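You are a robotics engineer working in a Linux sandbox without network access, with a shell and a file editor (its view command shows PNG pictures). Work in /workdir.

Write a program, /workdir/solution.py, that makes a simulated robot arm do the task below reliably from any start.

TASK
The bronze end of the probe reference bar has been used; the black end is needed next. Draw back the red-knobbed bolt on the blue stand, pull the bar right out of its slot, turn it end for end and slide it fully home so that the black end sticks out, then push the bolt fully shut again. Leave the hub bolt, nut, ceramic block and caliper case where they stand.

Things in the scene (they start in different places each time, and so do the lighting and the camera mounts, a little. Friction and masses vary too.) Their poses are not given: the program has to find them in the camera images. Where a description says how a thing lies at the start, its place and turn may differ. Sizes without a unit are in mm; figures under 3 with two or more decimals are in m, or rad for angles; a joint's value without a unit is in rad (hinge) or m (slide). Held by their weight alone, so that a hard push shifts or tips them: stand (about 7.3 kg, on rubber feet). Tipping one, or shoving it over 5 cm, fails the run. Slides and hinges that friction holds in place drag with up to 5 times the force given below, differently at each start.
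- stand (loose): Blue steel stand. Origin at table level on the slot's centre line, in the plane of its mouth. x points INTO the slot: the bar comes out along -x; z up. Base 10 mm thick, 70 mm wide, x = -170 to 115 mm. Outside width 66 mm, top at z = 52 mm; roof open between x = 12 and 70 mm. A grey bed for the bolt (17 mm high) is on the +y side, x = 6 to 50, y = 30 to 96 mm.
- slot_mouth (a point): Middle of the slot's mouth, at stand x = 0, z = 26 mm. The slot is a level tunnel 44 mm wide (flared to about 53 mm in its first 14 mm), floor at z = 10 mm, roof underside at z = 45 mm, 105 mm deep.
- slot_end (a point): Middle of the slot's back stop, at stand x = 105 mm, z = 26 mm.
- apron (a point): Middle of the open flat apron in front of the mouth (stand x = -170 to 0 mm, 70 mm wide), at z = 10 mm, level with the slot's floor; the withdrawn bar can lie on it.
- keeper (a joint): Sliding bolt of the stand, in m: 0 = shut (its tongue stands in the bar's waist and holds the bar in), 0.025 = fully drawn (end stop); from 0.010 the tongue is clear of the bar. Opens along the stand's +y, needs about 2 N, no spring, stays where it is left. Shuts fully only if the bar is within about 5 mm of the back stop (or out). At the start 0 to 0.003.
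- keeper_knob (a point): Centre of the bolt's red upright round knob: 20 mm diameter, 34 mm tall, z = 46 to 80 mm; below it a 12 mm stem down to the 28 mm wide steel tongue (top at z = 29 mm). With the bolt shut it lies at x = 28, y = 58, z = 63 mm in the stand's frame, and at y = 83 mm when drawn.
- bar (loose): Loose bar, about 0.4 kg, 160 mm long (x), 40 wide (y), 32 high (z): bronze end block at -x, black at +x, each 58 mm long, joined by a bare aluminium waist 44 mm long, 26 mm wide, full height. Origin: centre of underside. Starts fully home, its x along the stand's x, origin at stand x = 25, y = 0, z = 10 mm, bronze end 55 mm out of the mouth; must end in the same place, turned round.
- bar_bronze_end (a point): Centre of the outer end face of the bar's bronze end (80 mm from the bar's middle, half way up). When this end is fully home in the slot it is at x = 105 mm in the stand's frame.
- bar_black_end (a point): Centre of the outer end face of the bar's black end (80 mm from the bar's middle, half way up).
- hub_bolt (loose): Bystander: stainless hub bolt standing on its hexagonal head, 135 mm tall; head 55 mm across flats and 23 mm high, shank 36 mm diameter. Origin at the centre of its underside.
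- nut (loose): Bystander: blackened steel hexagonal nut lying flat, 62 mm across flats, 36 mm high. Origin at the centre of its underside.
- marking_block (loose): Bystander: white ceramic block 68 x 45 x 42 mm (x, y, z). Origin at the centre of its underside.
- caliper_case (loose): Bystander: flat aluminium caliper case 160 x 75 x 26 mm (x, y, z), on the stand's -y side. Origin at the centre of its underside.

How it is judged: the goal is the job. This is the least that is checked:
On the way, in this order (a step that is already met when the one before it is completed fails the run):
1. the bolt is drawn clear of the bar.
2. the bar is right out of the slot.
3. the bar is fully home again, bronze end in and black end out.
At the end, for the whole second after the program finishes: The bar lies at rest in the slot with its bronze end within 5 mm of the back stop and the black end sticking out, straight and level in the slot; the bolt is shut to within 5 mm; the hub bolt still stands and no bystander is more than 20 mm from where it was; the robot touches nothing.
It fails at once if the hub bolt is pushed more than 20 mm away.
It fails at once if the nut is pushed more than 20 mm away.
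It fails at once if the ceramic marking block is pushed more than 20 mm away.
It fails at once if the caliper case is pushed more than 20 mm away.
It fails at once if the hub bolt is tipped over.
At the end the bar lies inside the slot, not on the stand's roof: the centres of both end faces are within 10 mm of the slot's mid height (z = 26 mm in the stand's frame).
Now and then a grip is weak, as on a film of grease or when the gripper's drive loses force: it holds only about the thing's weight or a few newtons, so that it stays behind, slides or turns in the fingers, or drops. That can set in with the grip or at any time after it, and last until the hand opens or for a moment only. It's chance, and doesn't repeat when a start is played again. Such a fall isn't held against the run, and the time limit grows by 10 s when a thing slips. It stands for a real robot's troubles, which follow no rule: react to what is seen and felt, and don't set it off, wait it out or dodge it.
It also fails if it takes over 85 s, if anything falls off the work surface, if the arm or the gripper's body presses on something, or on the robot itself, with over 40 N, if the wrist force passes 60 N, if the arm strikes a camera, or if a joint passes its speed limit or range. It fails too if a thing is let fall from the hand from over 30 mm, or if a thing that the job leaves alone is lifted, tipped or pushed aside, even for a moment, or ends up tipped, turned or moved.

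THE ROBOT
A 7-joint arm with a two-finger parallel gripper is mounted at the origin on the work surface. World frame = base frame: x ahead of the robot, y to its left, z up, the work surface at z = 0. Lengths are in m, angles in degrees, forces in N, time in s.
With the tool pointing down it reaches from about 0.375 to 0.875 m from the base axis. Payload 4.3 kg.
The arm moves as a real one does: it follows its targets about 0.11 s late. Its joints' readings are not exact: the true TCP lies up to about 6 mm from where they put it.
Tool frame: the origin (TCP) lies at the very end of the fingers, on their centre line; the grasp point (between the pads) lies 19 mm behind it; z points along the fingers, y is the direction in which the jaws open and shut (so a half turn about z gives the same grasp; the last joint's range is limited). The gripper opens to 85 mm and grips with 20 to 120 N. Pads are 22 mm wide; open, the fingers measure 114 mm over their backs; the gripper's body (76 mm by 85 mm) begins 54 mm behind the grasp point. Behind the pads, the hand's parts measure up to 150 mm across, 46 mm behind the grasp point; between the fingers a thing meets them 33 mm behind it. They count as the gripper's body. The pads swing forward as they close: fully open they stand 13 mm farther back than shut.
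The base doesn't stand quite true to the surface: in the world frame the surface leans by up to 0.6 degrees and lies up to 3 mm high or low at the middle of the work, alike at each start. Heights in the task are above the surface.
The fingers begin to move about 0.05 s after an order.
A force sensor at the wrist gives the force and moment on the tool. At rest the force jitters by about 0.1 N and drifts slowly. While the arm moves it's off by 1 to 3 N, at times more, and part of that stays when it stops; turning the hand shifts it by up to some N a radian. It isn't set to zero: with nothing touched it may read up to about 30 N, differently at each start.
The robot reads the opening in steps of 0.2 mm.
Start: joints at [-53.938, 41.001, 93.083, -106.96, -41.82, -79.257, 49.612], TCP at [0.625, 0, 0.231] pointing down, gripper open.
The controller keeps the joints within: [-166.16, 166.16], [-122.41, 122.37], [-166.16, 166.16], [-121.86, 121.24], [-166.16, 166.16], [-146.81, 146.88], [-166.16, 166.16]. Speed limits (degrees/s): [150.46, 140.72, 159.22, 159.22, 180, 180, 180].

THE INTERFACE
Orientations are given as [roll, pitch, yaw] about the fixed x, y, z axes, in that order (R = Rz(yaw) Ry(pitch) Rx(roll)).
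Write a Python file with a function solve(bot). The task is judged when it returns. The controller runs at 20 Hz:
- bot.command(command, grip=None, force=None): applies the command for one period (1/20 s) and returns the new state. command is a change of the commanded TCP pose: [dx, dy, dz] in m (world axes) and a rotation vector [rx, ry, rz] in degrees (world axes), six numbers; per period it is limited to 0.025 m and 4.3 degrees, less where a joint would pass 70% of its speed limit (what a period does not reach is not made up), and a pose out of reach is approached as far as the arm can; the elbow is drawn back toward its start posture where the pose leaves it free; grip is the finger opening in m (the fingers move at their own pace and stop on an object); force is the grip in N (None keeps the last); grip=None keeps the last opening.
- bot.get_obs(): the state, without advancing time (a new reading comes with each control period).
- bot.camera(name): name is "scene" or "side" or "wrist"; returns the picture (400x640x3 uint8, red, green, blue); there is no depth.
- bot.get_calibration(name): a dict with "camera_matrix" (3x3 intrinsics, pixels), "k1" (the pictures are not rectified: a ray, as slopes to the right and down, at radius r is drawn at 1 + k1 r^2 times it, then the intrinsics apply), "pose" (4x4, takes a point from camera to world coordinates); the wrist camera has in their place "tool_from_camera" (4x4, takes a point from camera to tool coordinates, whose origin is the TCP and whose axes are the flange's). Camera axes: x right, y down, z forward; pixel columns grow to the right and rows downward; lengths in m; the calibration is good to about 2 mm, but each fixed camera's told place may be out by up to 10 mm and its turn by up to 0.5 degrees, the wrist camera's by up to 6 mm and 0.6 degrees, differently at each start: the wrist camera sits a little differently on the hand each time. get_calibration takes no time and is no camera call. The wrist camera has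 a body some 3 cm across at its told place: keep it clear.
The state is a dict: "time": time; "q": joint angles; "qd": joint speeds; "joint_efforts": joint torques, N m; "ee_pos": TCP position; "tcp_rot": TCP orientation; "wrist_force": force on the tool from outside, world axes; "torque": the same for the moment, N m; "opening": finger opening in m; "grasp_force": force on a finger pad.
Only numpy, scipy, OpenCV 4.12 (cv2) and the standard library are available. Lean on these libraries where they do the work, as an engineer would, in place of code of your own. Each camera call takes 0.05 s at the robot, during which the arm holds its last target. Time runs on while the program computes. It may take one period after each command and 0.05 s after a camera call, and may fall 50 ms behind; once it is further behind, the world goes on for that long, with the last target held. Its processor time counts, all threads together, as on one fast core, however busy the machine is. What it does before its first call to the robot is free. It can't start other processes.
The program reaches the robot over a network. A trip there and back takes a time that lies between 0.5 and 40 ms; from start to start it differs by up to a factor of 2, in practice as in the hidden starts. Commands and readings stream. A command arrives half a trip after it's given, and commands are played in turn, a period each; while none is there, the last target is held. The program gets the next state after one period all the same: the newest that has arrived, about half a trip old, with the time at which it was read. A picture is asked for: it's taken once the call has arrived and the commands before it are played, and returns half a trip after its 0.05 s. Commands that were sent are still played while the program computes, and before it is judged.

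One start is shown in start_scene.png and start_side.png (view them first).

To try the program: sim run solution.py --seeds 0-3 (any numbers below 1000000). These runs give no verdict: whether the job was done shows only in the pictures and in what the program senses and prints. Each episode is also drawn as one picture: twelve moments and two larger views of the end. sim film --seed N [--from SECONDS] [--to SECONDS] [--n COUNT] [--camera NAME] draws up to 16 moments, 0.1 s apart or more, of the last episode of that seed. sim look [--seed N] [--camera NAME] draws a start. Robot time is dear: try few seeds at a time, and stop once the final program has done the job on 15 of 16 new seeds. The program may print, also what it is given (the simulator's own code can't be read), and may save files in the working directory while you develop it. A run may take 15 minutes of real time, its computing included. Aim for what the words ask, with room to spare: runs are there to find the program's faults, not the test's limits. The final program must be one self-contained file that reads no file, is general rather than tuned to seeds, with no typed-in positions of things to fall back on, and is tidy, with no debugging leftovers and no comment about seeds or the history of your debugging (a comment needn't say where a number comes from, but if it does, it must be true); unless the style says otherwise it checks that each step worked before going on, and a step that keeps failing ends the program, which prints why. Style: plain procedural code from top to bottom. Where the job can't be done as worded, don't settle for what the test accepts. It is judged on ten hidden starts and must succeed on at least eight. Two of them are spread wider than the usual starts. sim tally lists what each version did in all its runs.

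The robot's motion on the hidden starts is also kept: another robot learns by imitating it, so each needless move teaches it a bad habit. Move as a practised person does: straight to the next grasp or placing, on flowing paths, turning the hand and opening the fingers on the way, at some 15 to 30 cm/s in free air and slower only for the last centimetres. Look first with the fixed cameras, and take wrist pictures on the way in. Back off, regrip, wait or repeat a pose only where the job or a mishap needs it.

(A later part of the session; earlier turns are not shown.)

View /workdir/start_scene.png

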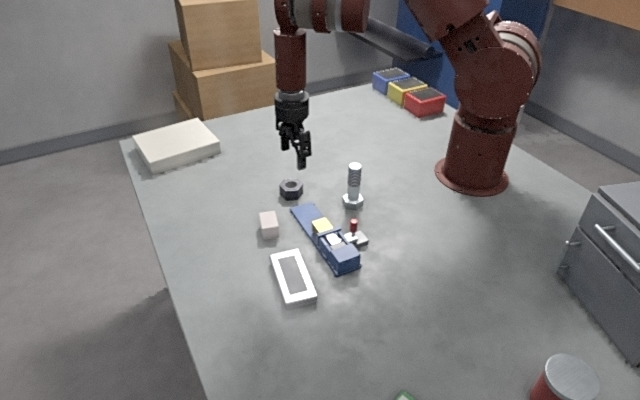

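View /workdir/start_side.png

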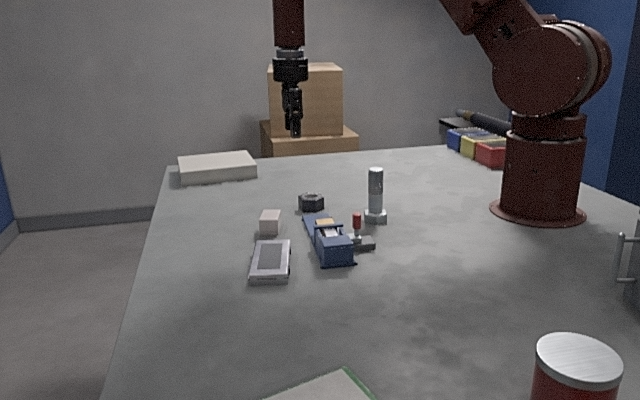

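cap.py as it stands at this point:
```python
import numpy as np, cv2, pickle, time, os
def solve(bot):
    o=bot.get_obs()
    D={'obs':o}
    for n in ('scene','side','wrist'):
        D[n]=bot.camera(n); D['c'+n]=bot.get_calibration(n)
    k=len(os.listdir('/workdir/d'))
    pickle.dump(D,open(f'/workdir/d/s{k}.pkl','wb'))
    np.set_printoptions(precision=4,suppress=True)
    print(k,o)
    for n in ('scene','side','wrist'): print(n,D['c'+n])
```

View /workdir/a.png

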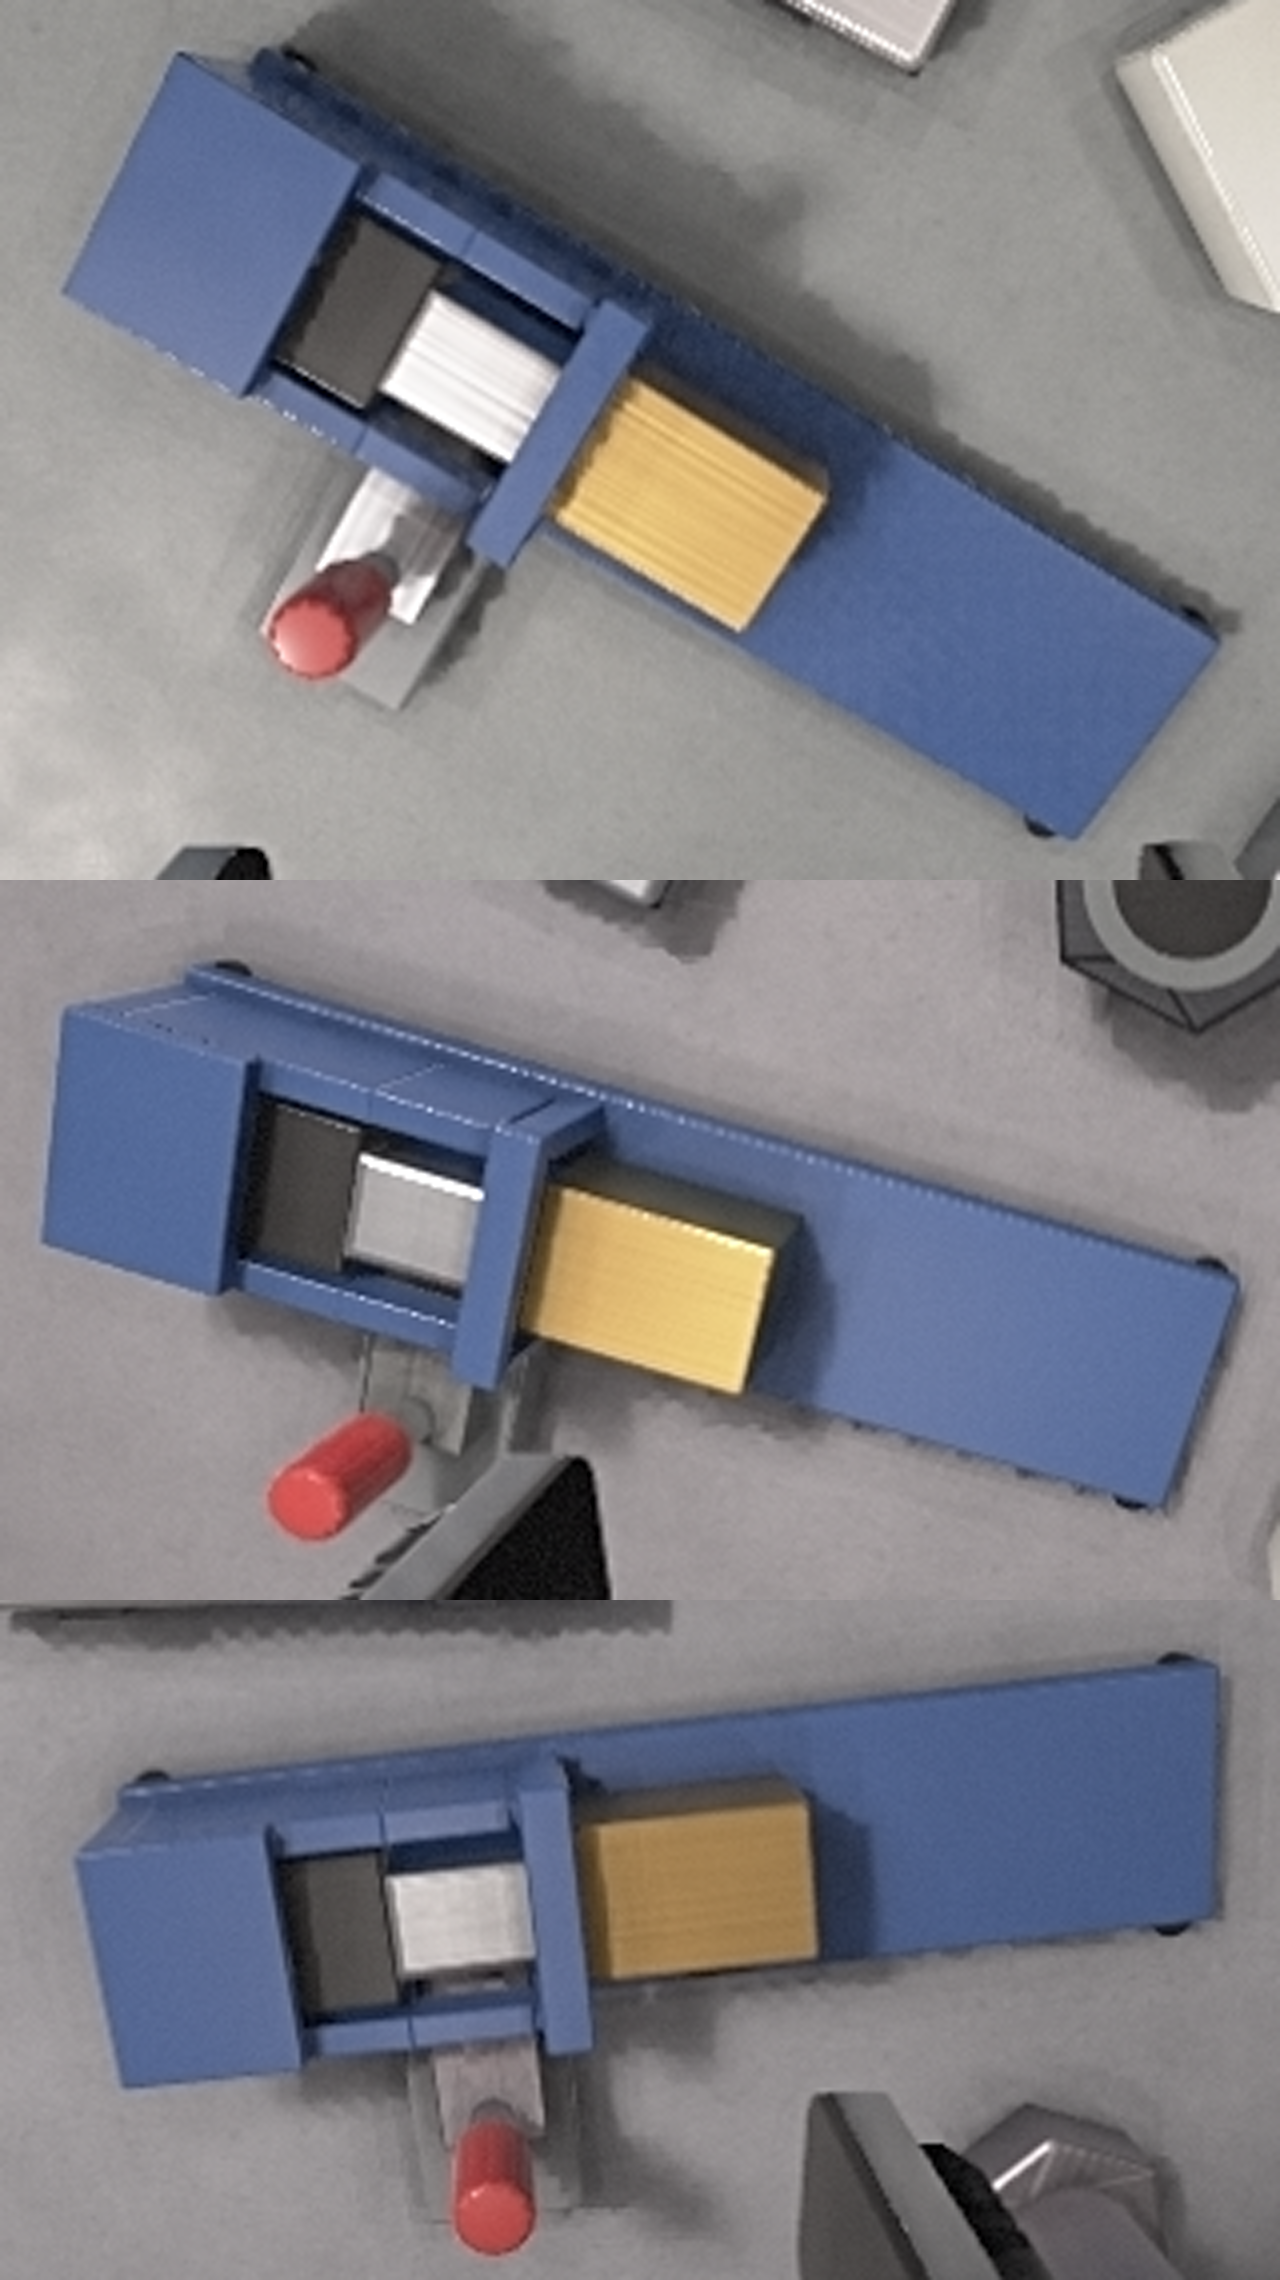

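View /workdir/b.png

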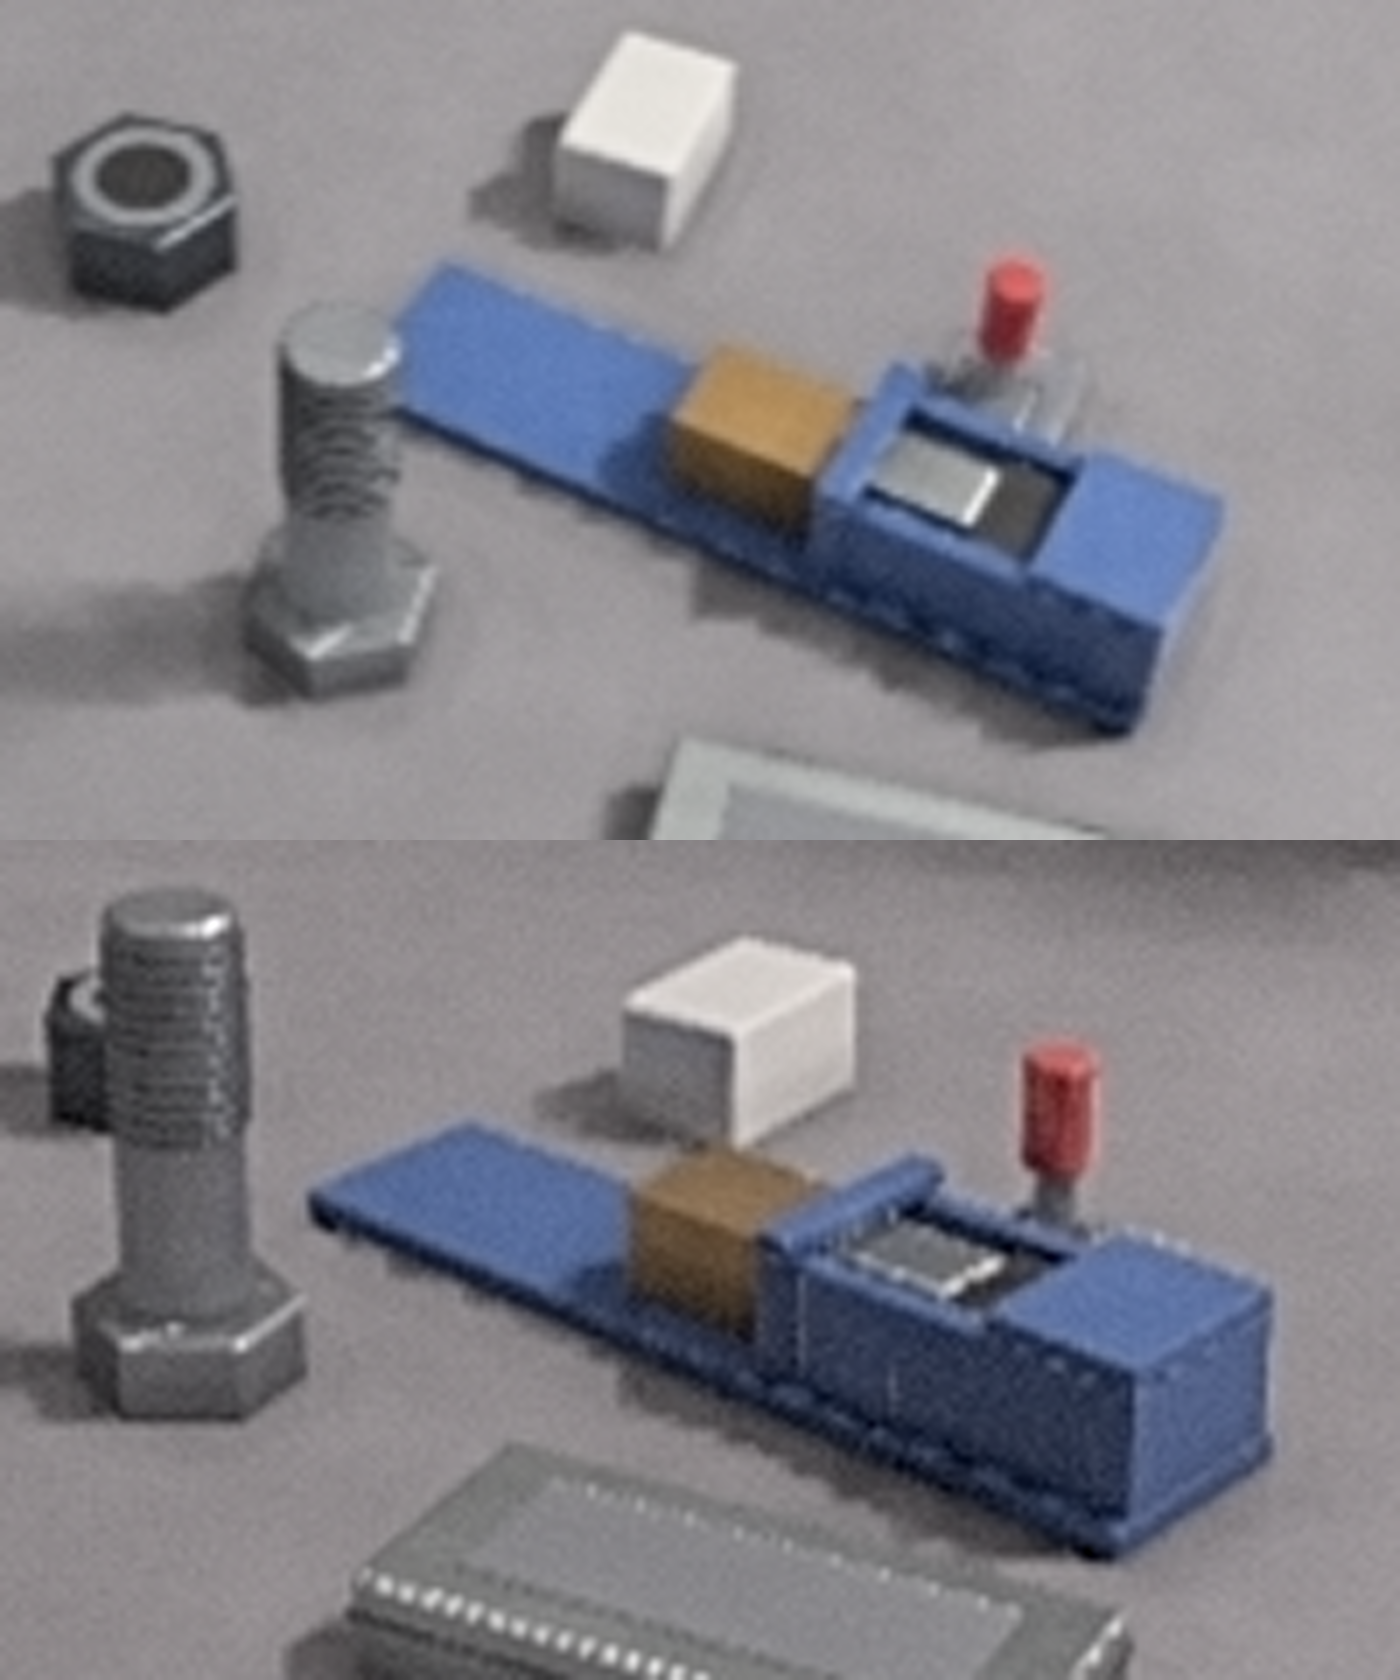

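```bash
cd /workdir; cat > vis.py <<'E'
import numpy as np, cv2, itertools
from scipy.spatial.transform import Rotation as Rot
from scipy.optimize import least_squares
from scipy.ndimage import map_coordinates
MM=1e-3
STAND=np.array([[-170,115,-35,35,1,10],[70,115,-33,33,45,52],[0,12,-33,33,45,52],[105,115,-32,32,10,45],
  [14,105,-32,-22,10,45],[14,105,22,32,30,45],[44,105,22,32,10,45],[0,14,-34,-25,10,45],[0,14,25,34,10,45]])*MM
BAR=np.array([[-80,-22,-20,20,0,32],[-22,22,-13,13,0,32],[22,80,-20,20,0,32]])*MM
def pose(p,rv=(0,0,0)):
    T=np.eye(4);T[:3,:3]=Rot.from_rotvec(rv).as_matrix();T[:3,3]=p;return T
def tf(T,P): return np.asarray(P)@T[:3,:3].T+T[:3,3]
def tool(o):
    T=np.eye(4);T[:3,:3]=Rot.from_euler('xyz',o['tcp_rot'],degrees=True).as_matrix();T[:3,3]=o['ee_pos'];return T
def view(img,c,T):
    return dict(img=img.astype(np.float32),K=c['camera_matrix'],k1=c['k1'],T=T)
def project(v,P):
    c=(np.asarray(P)-v['T'][:3,3])@v['T'][:3,:3]
    s=c[...,:2]/np.maximum(c[...,2:],1e-3)
    r2=np.minimum((s*s).sum(-1,keepdims=True),3)
    return s*(1+v['k1']*r2)*v['K'][0,0]+v['K'][:2,2]
def rays(v,uv):
    s=cv2.undistortPoints(np.asarray(uv,float).reshape(-1,1,2),v['K'],np.array([v['k1'],0,0,0]))[:,0]
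    return np.c_[s,np.ones(len(s))]@v['T'][:3,:3].T
def onplane(v,uv,z):
    d=rays(v,uv);o=v['T'][:3,3]
    return o+d*((z-o[2])/d[:,2:])
def sample(im,uv):
    uv=np.asarray(uv,np.float32); u=uv.reshape(-1,uv.shape[-2],2)
    return cv2.remap(im,u[...,0],u[...,1],cv2.INTER_LINEAR,borderValue=(np.nan,)*3).reshape(uv.shape[:-1]+im.shape[2:])
def blue(c): return (c[...,2]-c[...,0])/(c[...,2]+c[...,0]+20)
def bronze(c): return (np.minimum(c[...,1]*1.1,c[...,0])-c[...,2])/(c[...,1]+c[...,2]+20)
def red(c): return (c[...,0]-c[...,1])/(c[...,0]+c[...,1]+20)
def edges(boxes,step):
    P=[];D=[]
    for b in boxes.reshape(-1,3,2):
        for a in range(3):
            n=max(1,int((b[a,1]-b[a,0])/step))
            for i,j in itertools.product((0,1),repeat=2):
                p=np.zeros((n,3));p[:,a]=b[a,0]+(np.arange(n)+.5)/n*(b[a,1]-b[a,0])
                p[:,(a+1)%3]=b[(a+1)%3,i];p[:,(a+2)%3]=b[(a+2)%3,j]
                P.append(p);D.append(np.tile(np.eye(3)[a],(n,1)))
    return np.vstack(P),np.vstack(D)
def cast(o,d,boxes):
    d=np.where(abs(d)<1e-9,1e-9,d)[:,None]
    a=(boxes[:,0::2]-o)/d;b=(boxes[:,1::2]-o)/d
    n=np.minimum(a,b).max(2);f=np.maximum(a,b).min(2)
    n=np.where(n<f,n,np.inf)
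    return np.where(np.isfinite(n.min(1)),n.argmin(1),-1),n.min(1)
def outline(v,T,E,boxes,own):
    P,D=E;Ti=np.linalg.inv(T);o=tf(Ti,v['T'][:3,3])
    uv=project(v,tf(T,P));t=project(v,tf(T,P+D*1e-3))-uv
    n=t[:,::-1]*[1,-1];n/=np.linalg.norm(n,axis=1,keepdims=True)+1e-9
    ok=(cast(o,P-o,boxes)[1]>.998)&(uv>3).all(1)&(uv<[636,396]).all(1)
    P,uv,n=P[ok],uv[ok],n[ok]
    if not len(P): return P,uv,n
    s=[]
    for k in (-3,-.3,.3,3):
        i=cast(o,rays(v,uv+k*n)@T[:3,:3],boxes)[0];s.append((i>=0)&(i<own))
    ok=(s[0]==s[1])&(s[2]==s[3])&(s[1]!=s[2])
    return P[ok],uv[ok],np.where(s[1][:,None],n,-n)[ok]
def find_edges(v,uv,n,reach,chan,thr):
    s=np.arange(-reach-2,reach+2.1,.5)
    c=sample(v['img'],uv[:,None]+s[:,None]*n[:,None]);f=np.nan_to_num(chan(c))
    lin=np.nan_to_num(c[...,2]-c[...,0]) 
    g=f[:,:-8]-f[:,8:]
    g=np.where((f[:,:-8]>thr)&(f[:,8:]<.5*f[:,:-8]),g,0)
    k=(g*(1-.4*abs(s[4:-4])/reach)).argmax(1);r=np.arange(len(k))
    w=c[r[:,None],k[:,None]+np.arange(9)];ax=w[:,0]-w[:,-1]
    w=np.nan_to_num(w[...,2]-w[...,0]);den=w[:,0]-w[:,-1]
    fr=np.clip((w-w[:,-1:])/np.where(abs(den)<1,1,den)[:,None],0,1)
    off=s[k]+.5*(fr.sum(1)-.5)
    ok=(g[r,k]>thr*.7)&(np.nan_to_num(c[r,k+8]).max(1)>40)
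    return uv+off[:,None]*n,ok
ES=edges(STAND,.006)
def fit(views,T,boxes,sig,reaches,E=ES,own=len(STAND),chan=blue,thr=.1):
    x=np.zeros(6);sig=np.array(sig)
    for reach in reaches:
        Tx=T@pose(x[:3]*sig[:3],x[3:]*sig[3:]);M=[];tot=0
        for v in views:
            P,uv,n=outline(v,Tx,E,boxes,own);tot+=len(P)
            if not len(P):continue
            q,ok=find_edges(v,uv,n,reach,chan,thr);M.append((v,P[ok],q[ok],n[ok]))
        def res(x):
            Tx=T@pose(x[:3]*sig[:3],x[3:]*sig[3:])
            return np.concatenate([((project(v,tf(Tx,P))-q)*n).sum(1) for v,P,q,n in M]+[x*.5])
        r=least_squares(res,x,loss='cauchy',f_scale=max(.5,reach/6),max_nfev=10);x=r.x
    return T@pose(x[:3]*sig[:3],x[3:]*sig[3:]),r.fun[:-6],tot,M
def coarse(views):
    best=(-1,None)
    B=np.array([[x,y,10] for x in(-160,-130,-100) for y in(-22,0,22)]+[[x,y,52] for x in(80,105) for y in(-22,0,22)])*MM
    for v in views:
        im=cv2.blur(v['img'],(3,3))
        m=(bronze(im)>.17)&(cv2.dilate((blue(im)>.15).astype(np.uint8),np.ones((15,15)))>0)
        n,lab,st,cen=cv2.connectedComponentsWithStats(m.astype(np.uint8))
        for c in cen[1:][st[1:,4]>25]:
            p=onplane(v,[c],.035)[0]
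            if not .3<np.hypot(*p[:2])<1: continue
            for a in np.radians(np.arange(0,360,4)):
                T=pose([p[0],p[1],0],[0,0,a])@pose([.028,0,0])
                s=0
                for w in views:
                    c=np.nan_to_num(sample(w['img'],project(w,tf(T,np.vstack([B,[[.028,.058,.063]]])))))
                    s+=(blue(c[:-1])>.12).sum()+4*(red(c[-1])>.25)
                if s>best[0]:best=(s,T)
    return best
def barboxes(x): return BAR+np.array([x,x,0,0,.01,.01])
KEEP=np.array([[18,38,48,71,46,80],[14,42,14,70,17,29],[6,50,30,96,0,17]])*MM
ALL=np.vstack([STAND,barboxes(.025),KEEP])
E
cat > t1.py <<'E'
from vis import *
import pickle,time
np.set_printoptions(precision=1,suppress=True)
ims=[];tops=[]
for k in range(8):
    D=pickle.load(open(f'd/s{k}.pkl','rb'))
    V=[view(D[n],D['c'+n],D['c'+n]['pose']) for n in('scene','side')]
    W=view(D['wrist'],D['cwrist'],tool(D['obs'])@D['cwrist']['tool_from_camera'])
    t=time.time();s,T0=coarse(V);t1=time.time()
    sh=lambda T:np.r_[T[:3,3]*1e3,Rot.from_matrix(T[:3,:3]).as_euler('xyz',degrees=True)]
    print(k,s,sh(T0),t1-t)
    for v in V:
        T,r,tot,M=fit([v],T0,ALL,[.02,.02,.0003,1e-4,1e-4,.1],(8,4,2));print('   ',sh(T),len(r),tot,np.median(abs(r)).round(2))
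    t=time.time();T,r,tot,M=fit([W],T,ALL,[.02,.02,.005,.003,.003,.1],(20,8,3));print('  w',sh(T),len(r),tot,np.median(abs(r)).round(2),time.time()-t)
    im=cv2.resize(D['wrist'][:,:,::-1],None,fx=2,fy=2)
    for (v,P,q,n) in M:
        for a,b in zip(project(v,tf(T,P)),q):
            cv2.circle(im,tuple(np.int32(a*2+1)),1,(0,255,0),-1);cv2.circle(im,tuple(np.int32(b*2+1)),1,(0,0,255),-1)
    ims.append(im)
    g=np.stack(np.meshgrid(np.arange(-320,140.),np.arange(220,-220.,-1),[36]),-1)[:,:,0]*MM
    tp=np.nan_to_num(sample(W['img'],project(W,tf(T,g)))).astype(np.uint8)[:,:,::-1].copy()
    cv2.circle(tp,(320-92,220),83,(0,255,0),1);tops.append(tp)
cv2.imwrite('a.png',np.vstack([ims[0],ims[3],ims[7]]))
cv2.imwrite('b.png',np.vstack([np.hstack(tops[:4]),np.hstack(tops[4:])]))
E
python3 t1.py
```

View /workdir/b.png

View /workdir/a.png

```text
0 20 [623.3  17.4   0.    0.    0.   48. ] 0.03561878204345703
    [626.3  29.2  -0.1   0.   -0.   56.6] 147 150 0.1
    [637.3  26.5  -8.6   0.    0.   57.6] 103 110 0.1
  w [629.6  40.5   3.1   4.2  -0.4  58.2] 141 169 0.16 0.02626943588256836
1 33 [515.3 266.1   0.    0.    0.  116. ] 0.048568010330200195
    [496.1 250.5 -16.9  -0.    0.  120.8] 147 157 0.17
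    [496.9 253.6  -3.2  -0.    0.  119.9] 141 142 0.12
  w [486.5 270.2   1.9   0.1  -0.  122.4] 82 139 0.06 0.025562524795532227
2 24 [642.2  54.5   0.    0.    0.   60. ] 0.03817248344421387
    [639.3  48.7 -17.    0.   -0.   61.6] 197 203 0.06
    [653.3  32.8 -13.1   0.    0.   62. ] 101 114 0.11
  w [639.2  51.4  -3.1   0.1   1.5  62.9] 128 168 0.1 0.0298311710357666
3 26 [589.1 -49.8   0.    0.    0.  100. ] 0.03979611396789551
    [590.7 -39.1  -0.1  -0.   -0.   95.6] 145 149 0.1
    [582.1 -56.5   0.   -0.    0.   94.6] 120 121 0.1
  w [584.6 -34.3   2.4  -0.   -0.1  96.7] 143 157 0.14 0.02634143829345703
4 16 [ 542.5  -84.     0.     0.     0.  -124. ] 0.033503055572509766
    [ 551.3  -72.9   -0.     0.     0.  -118.9] 166 231 0.11
    [ 575.2  -67.8   -0.     0.     0.  -114.1] 55 162 0.38
  w [ 564.8  -58.5   26.2   -2.4    0.4 -117. ] 74 164 0.09 0.028009414672851562
5 28 [486.8  94.9   0.    0.    0.   76. ] 0.032209157943725586
    [489.9 104.8  -0.1   0.    0.   75.3] 147 150 0.07
    [486.  100.8  -9.8   0.    0.   75.3] 180 188 0.11
  w [488.7 119.8  -2.9  -2.1   0.8  76.3] 100 156 0.06 0.030017614364624023
6 18 [502.7 -14.7   0.    0.    0.   80. ] 0.03272104263305664
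    [496.8 -14.4 -14.   -0.    0.   81.5] 143 149 0.1
    [491.9   3.8  -0.2   0.   -0.   80.8] 118 131 0.09
  w [491.2   1.9   3.7  -2.9   0.   82.5] 91 158 0.08 0.029825925827026367
7 24 [580.2 130.    0.    0.    0.   68. ] 0.04375100135803223
    [583.8 139.2  -0.1   0.   -0.   70.5] 144 152 0.08
    [596.  132.2  -2.1  -0.    0.   70.9] 117 124 0.13
  w [587.  142.    2.2  -0.    0.6  72.6] 148 161 0.17 0.027406930923461914
```

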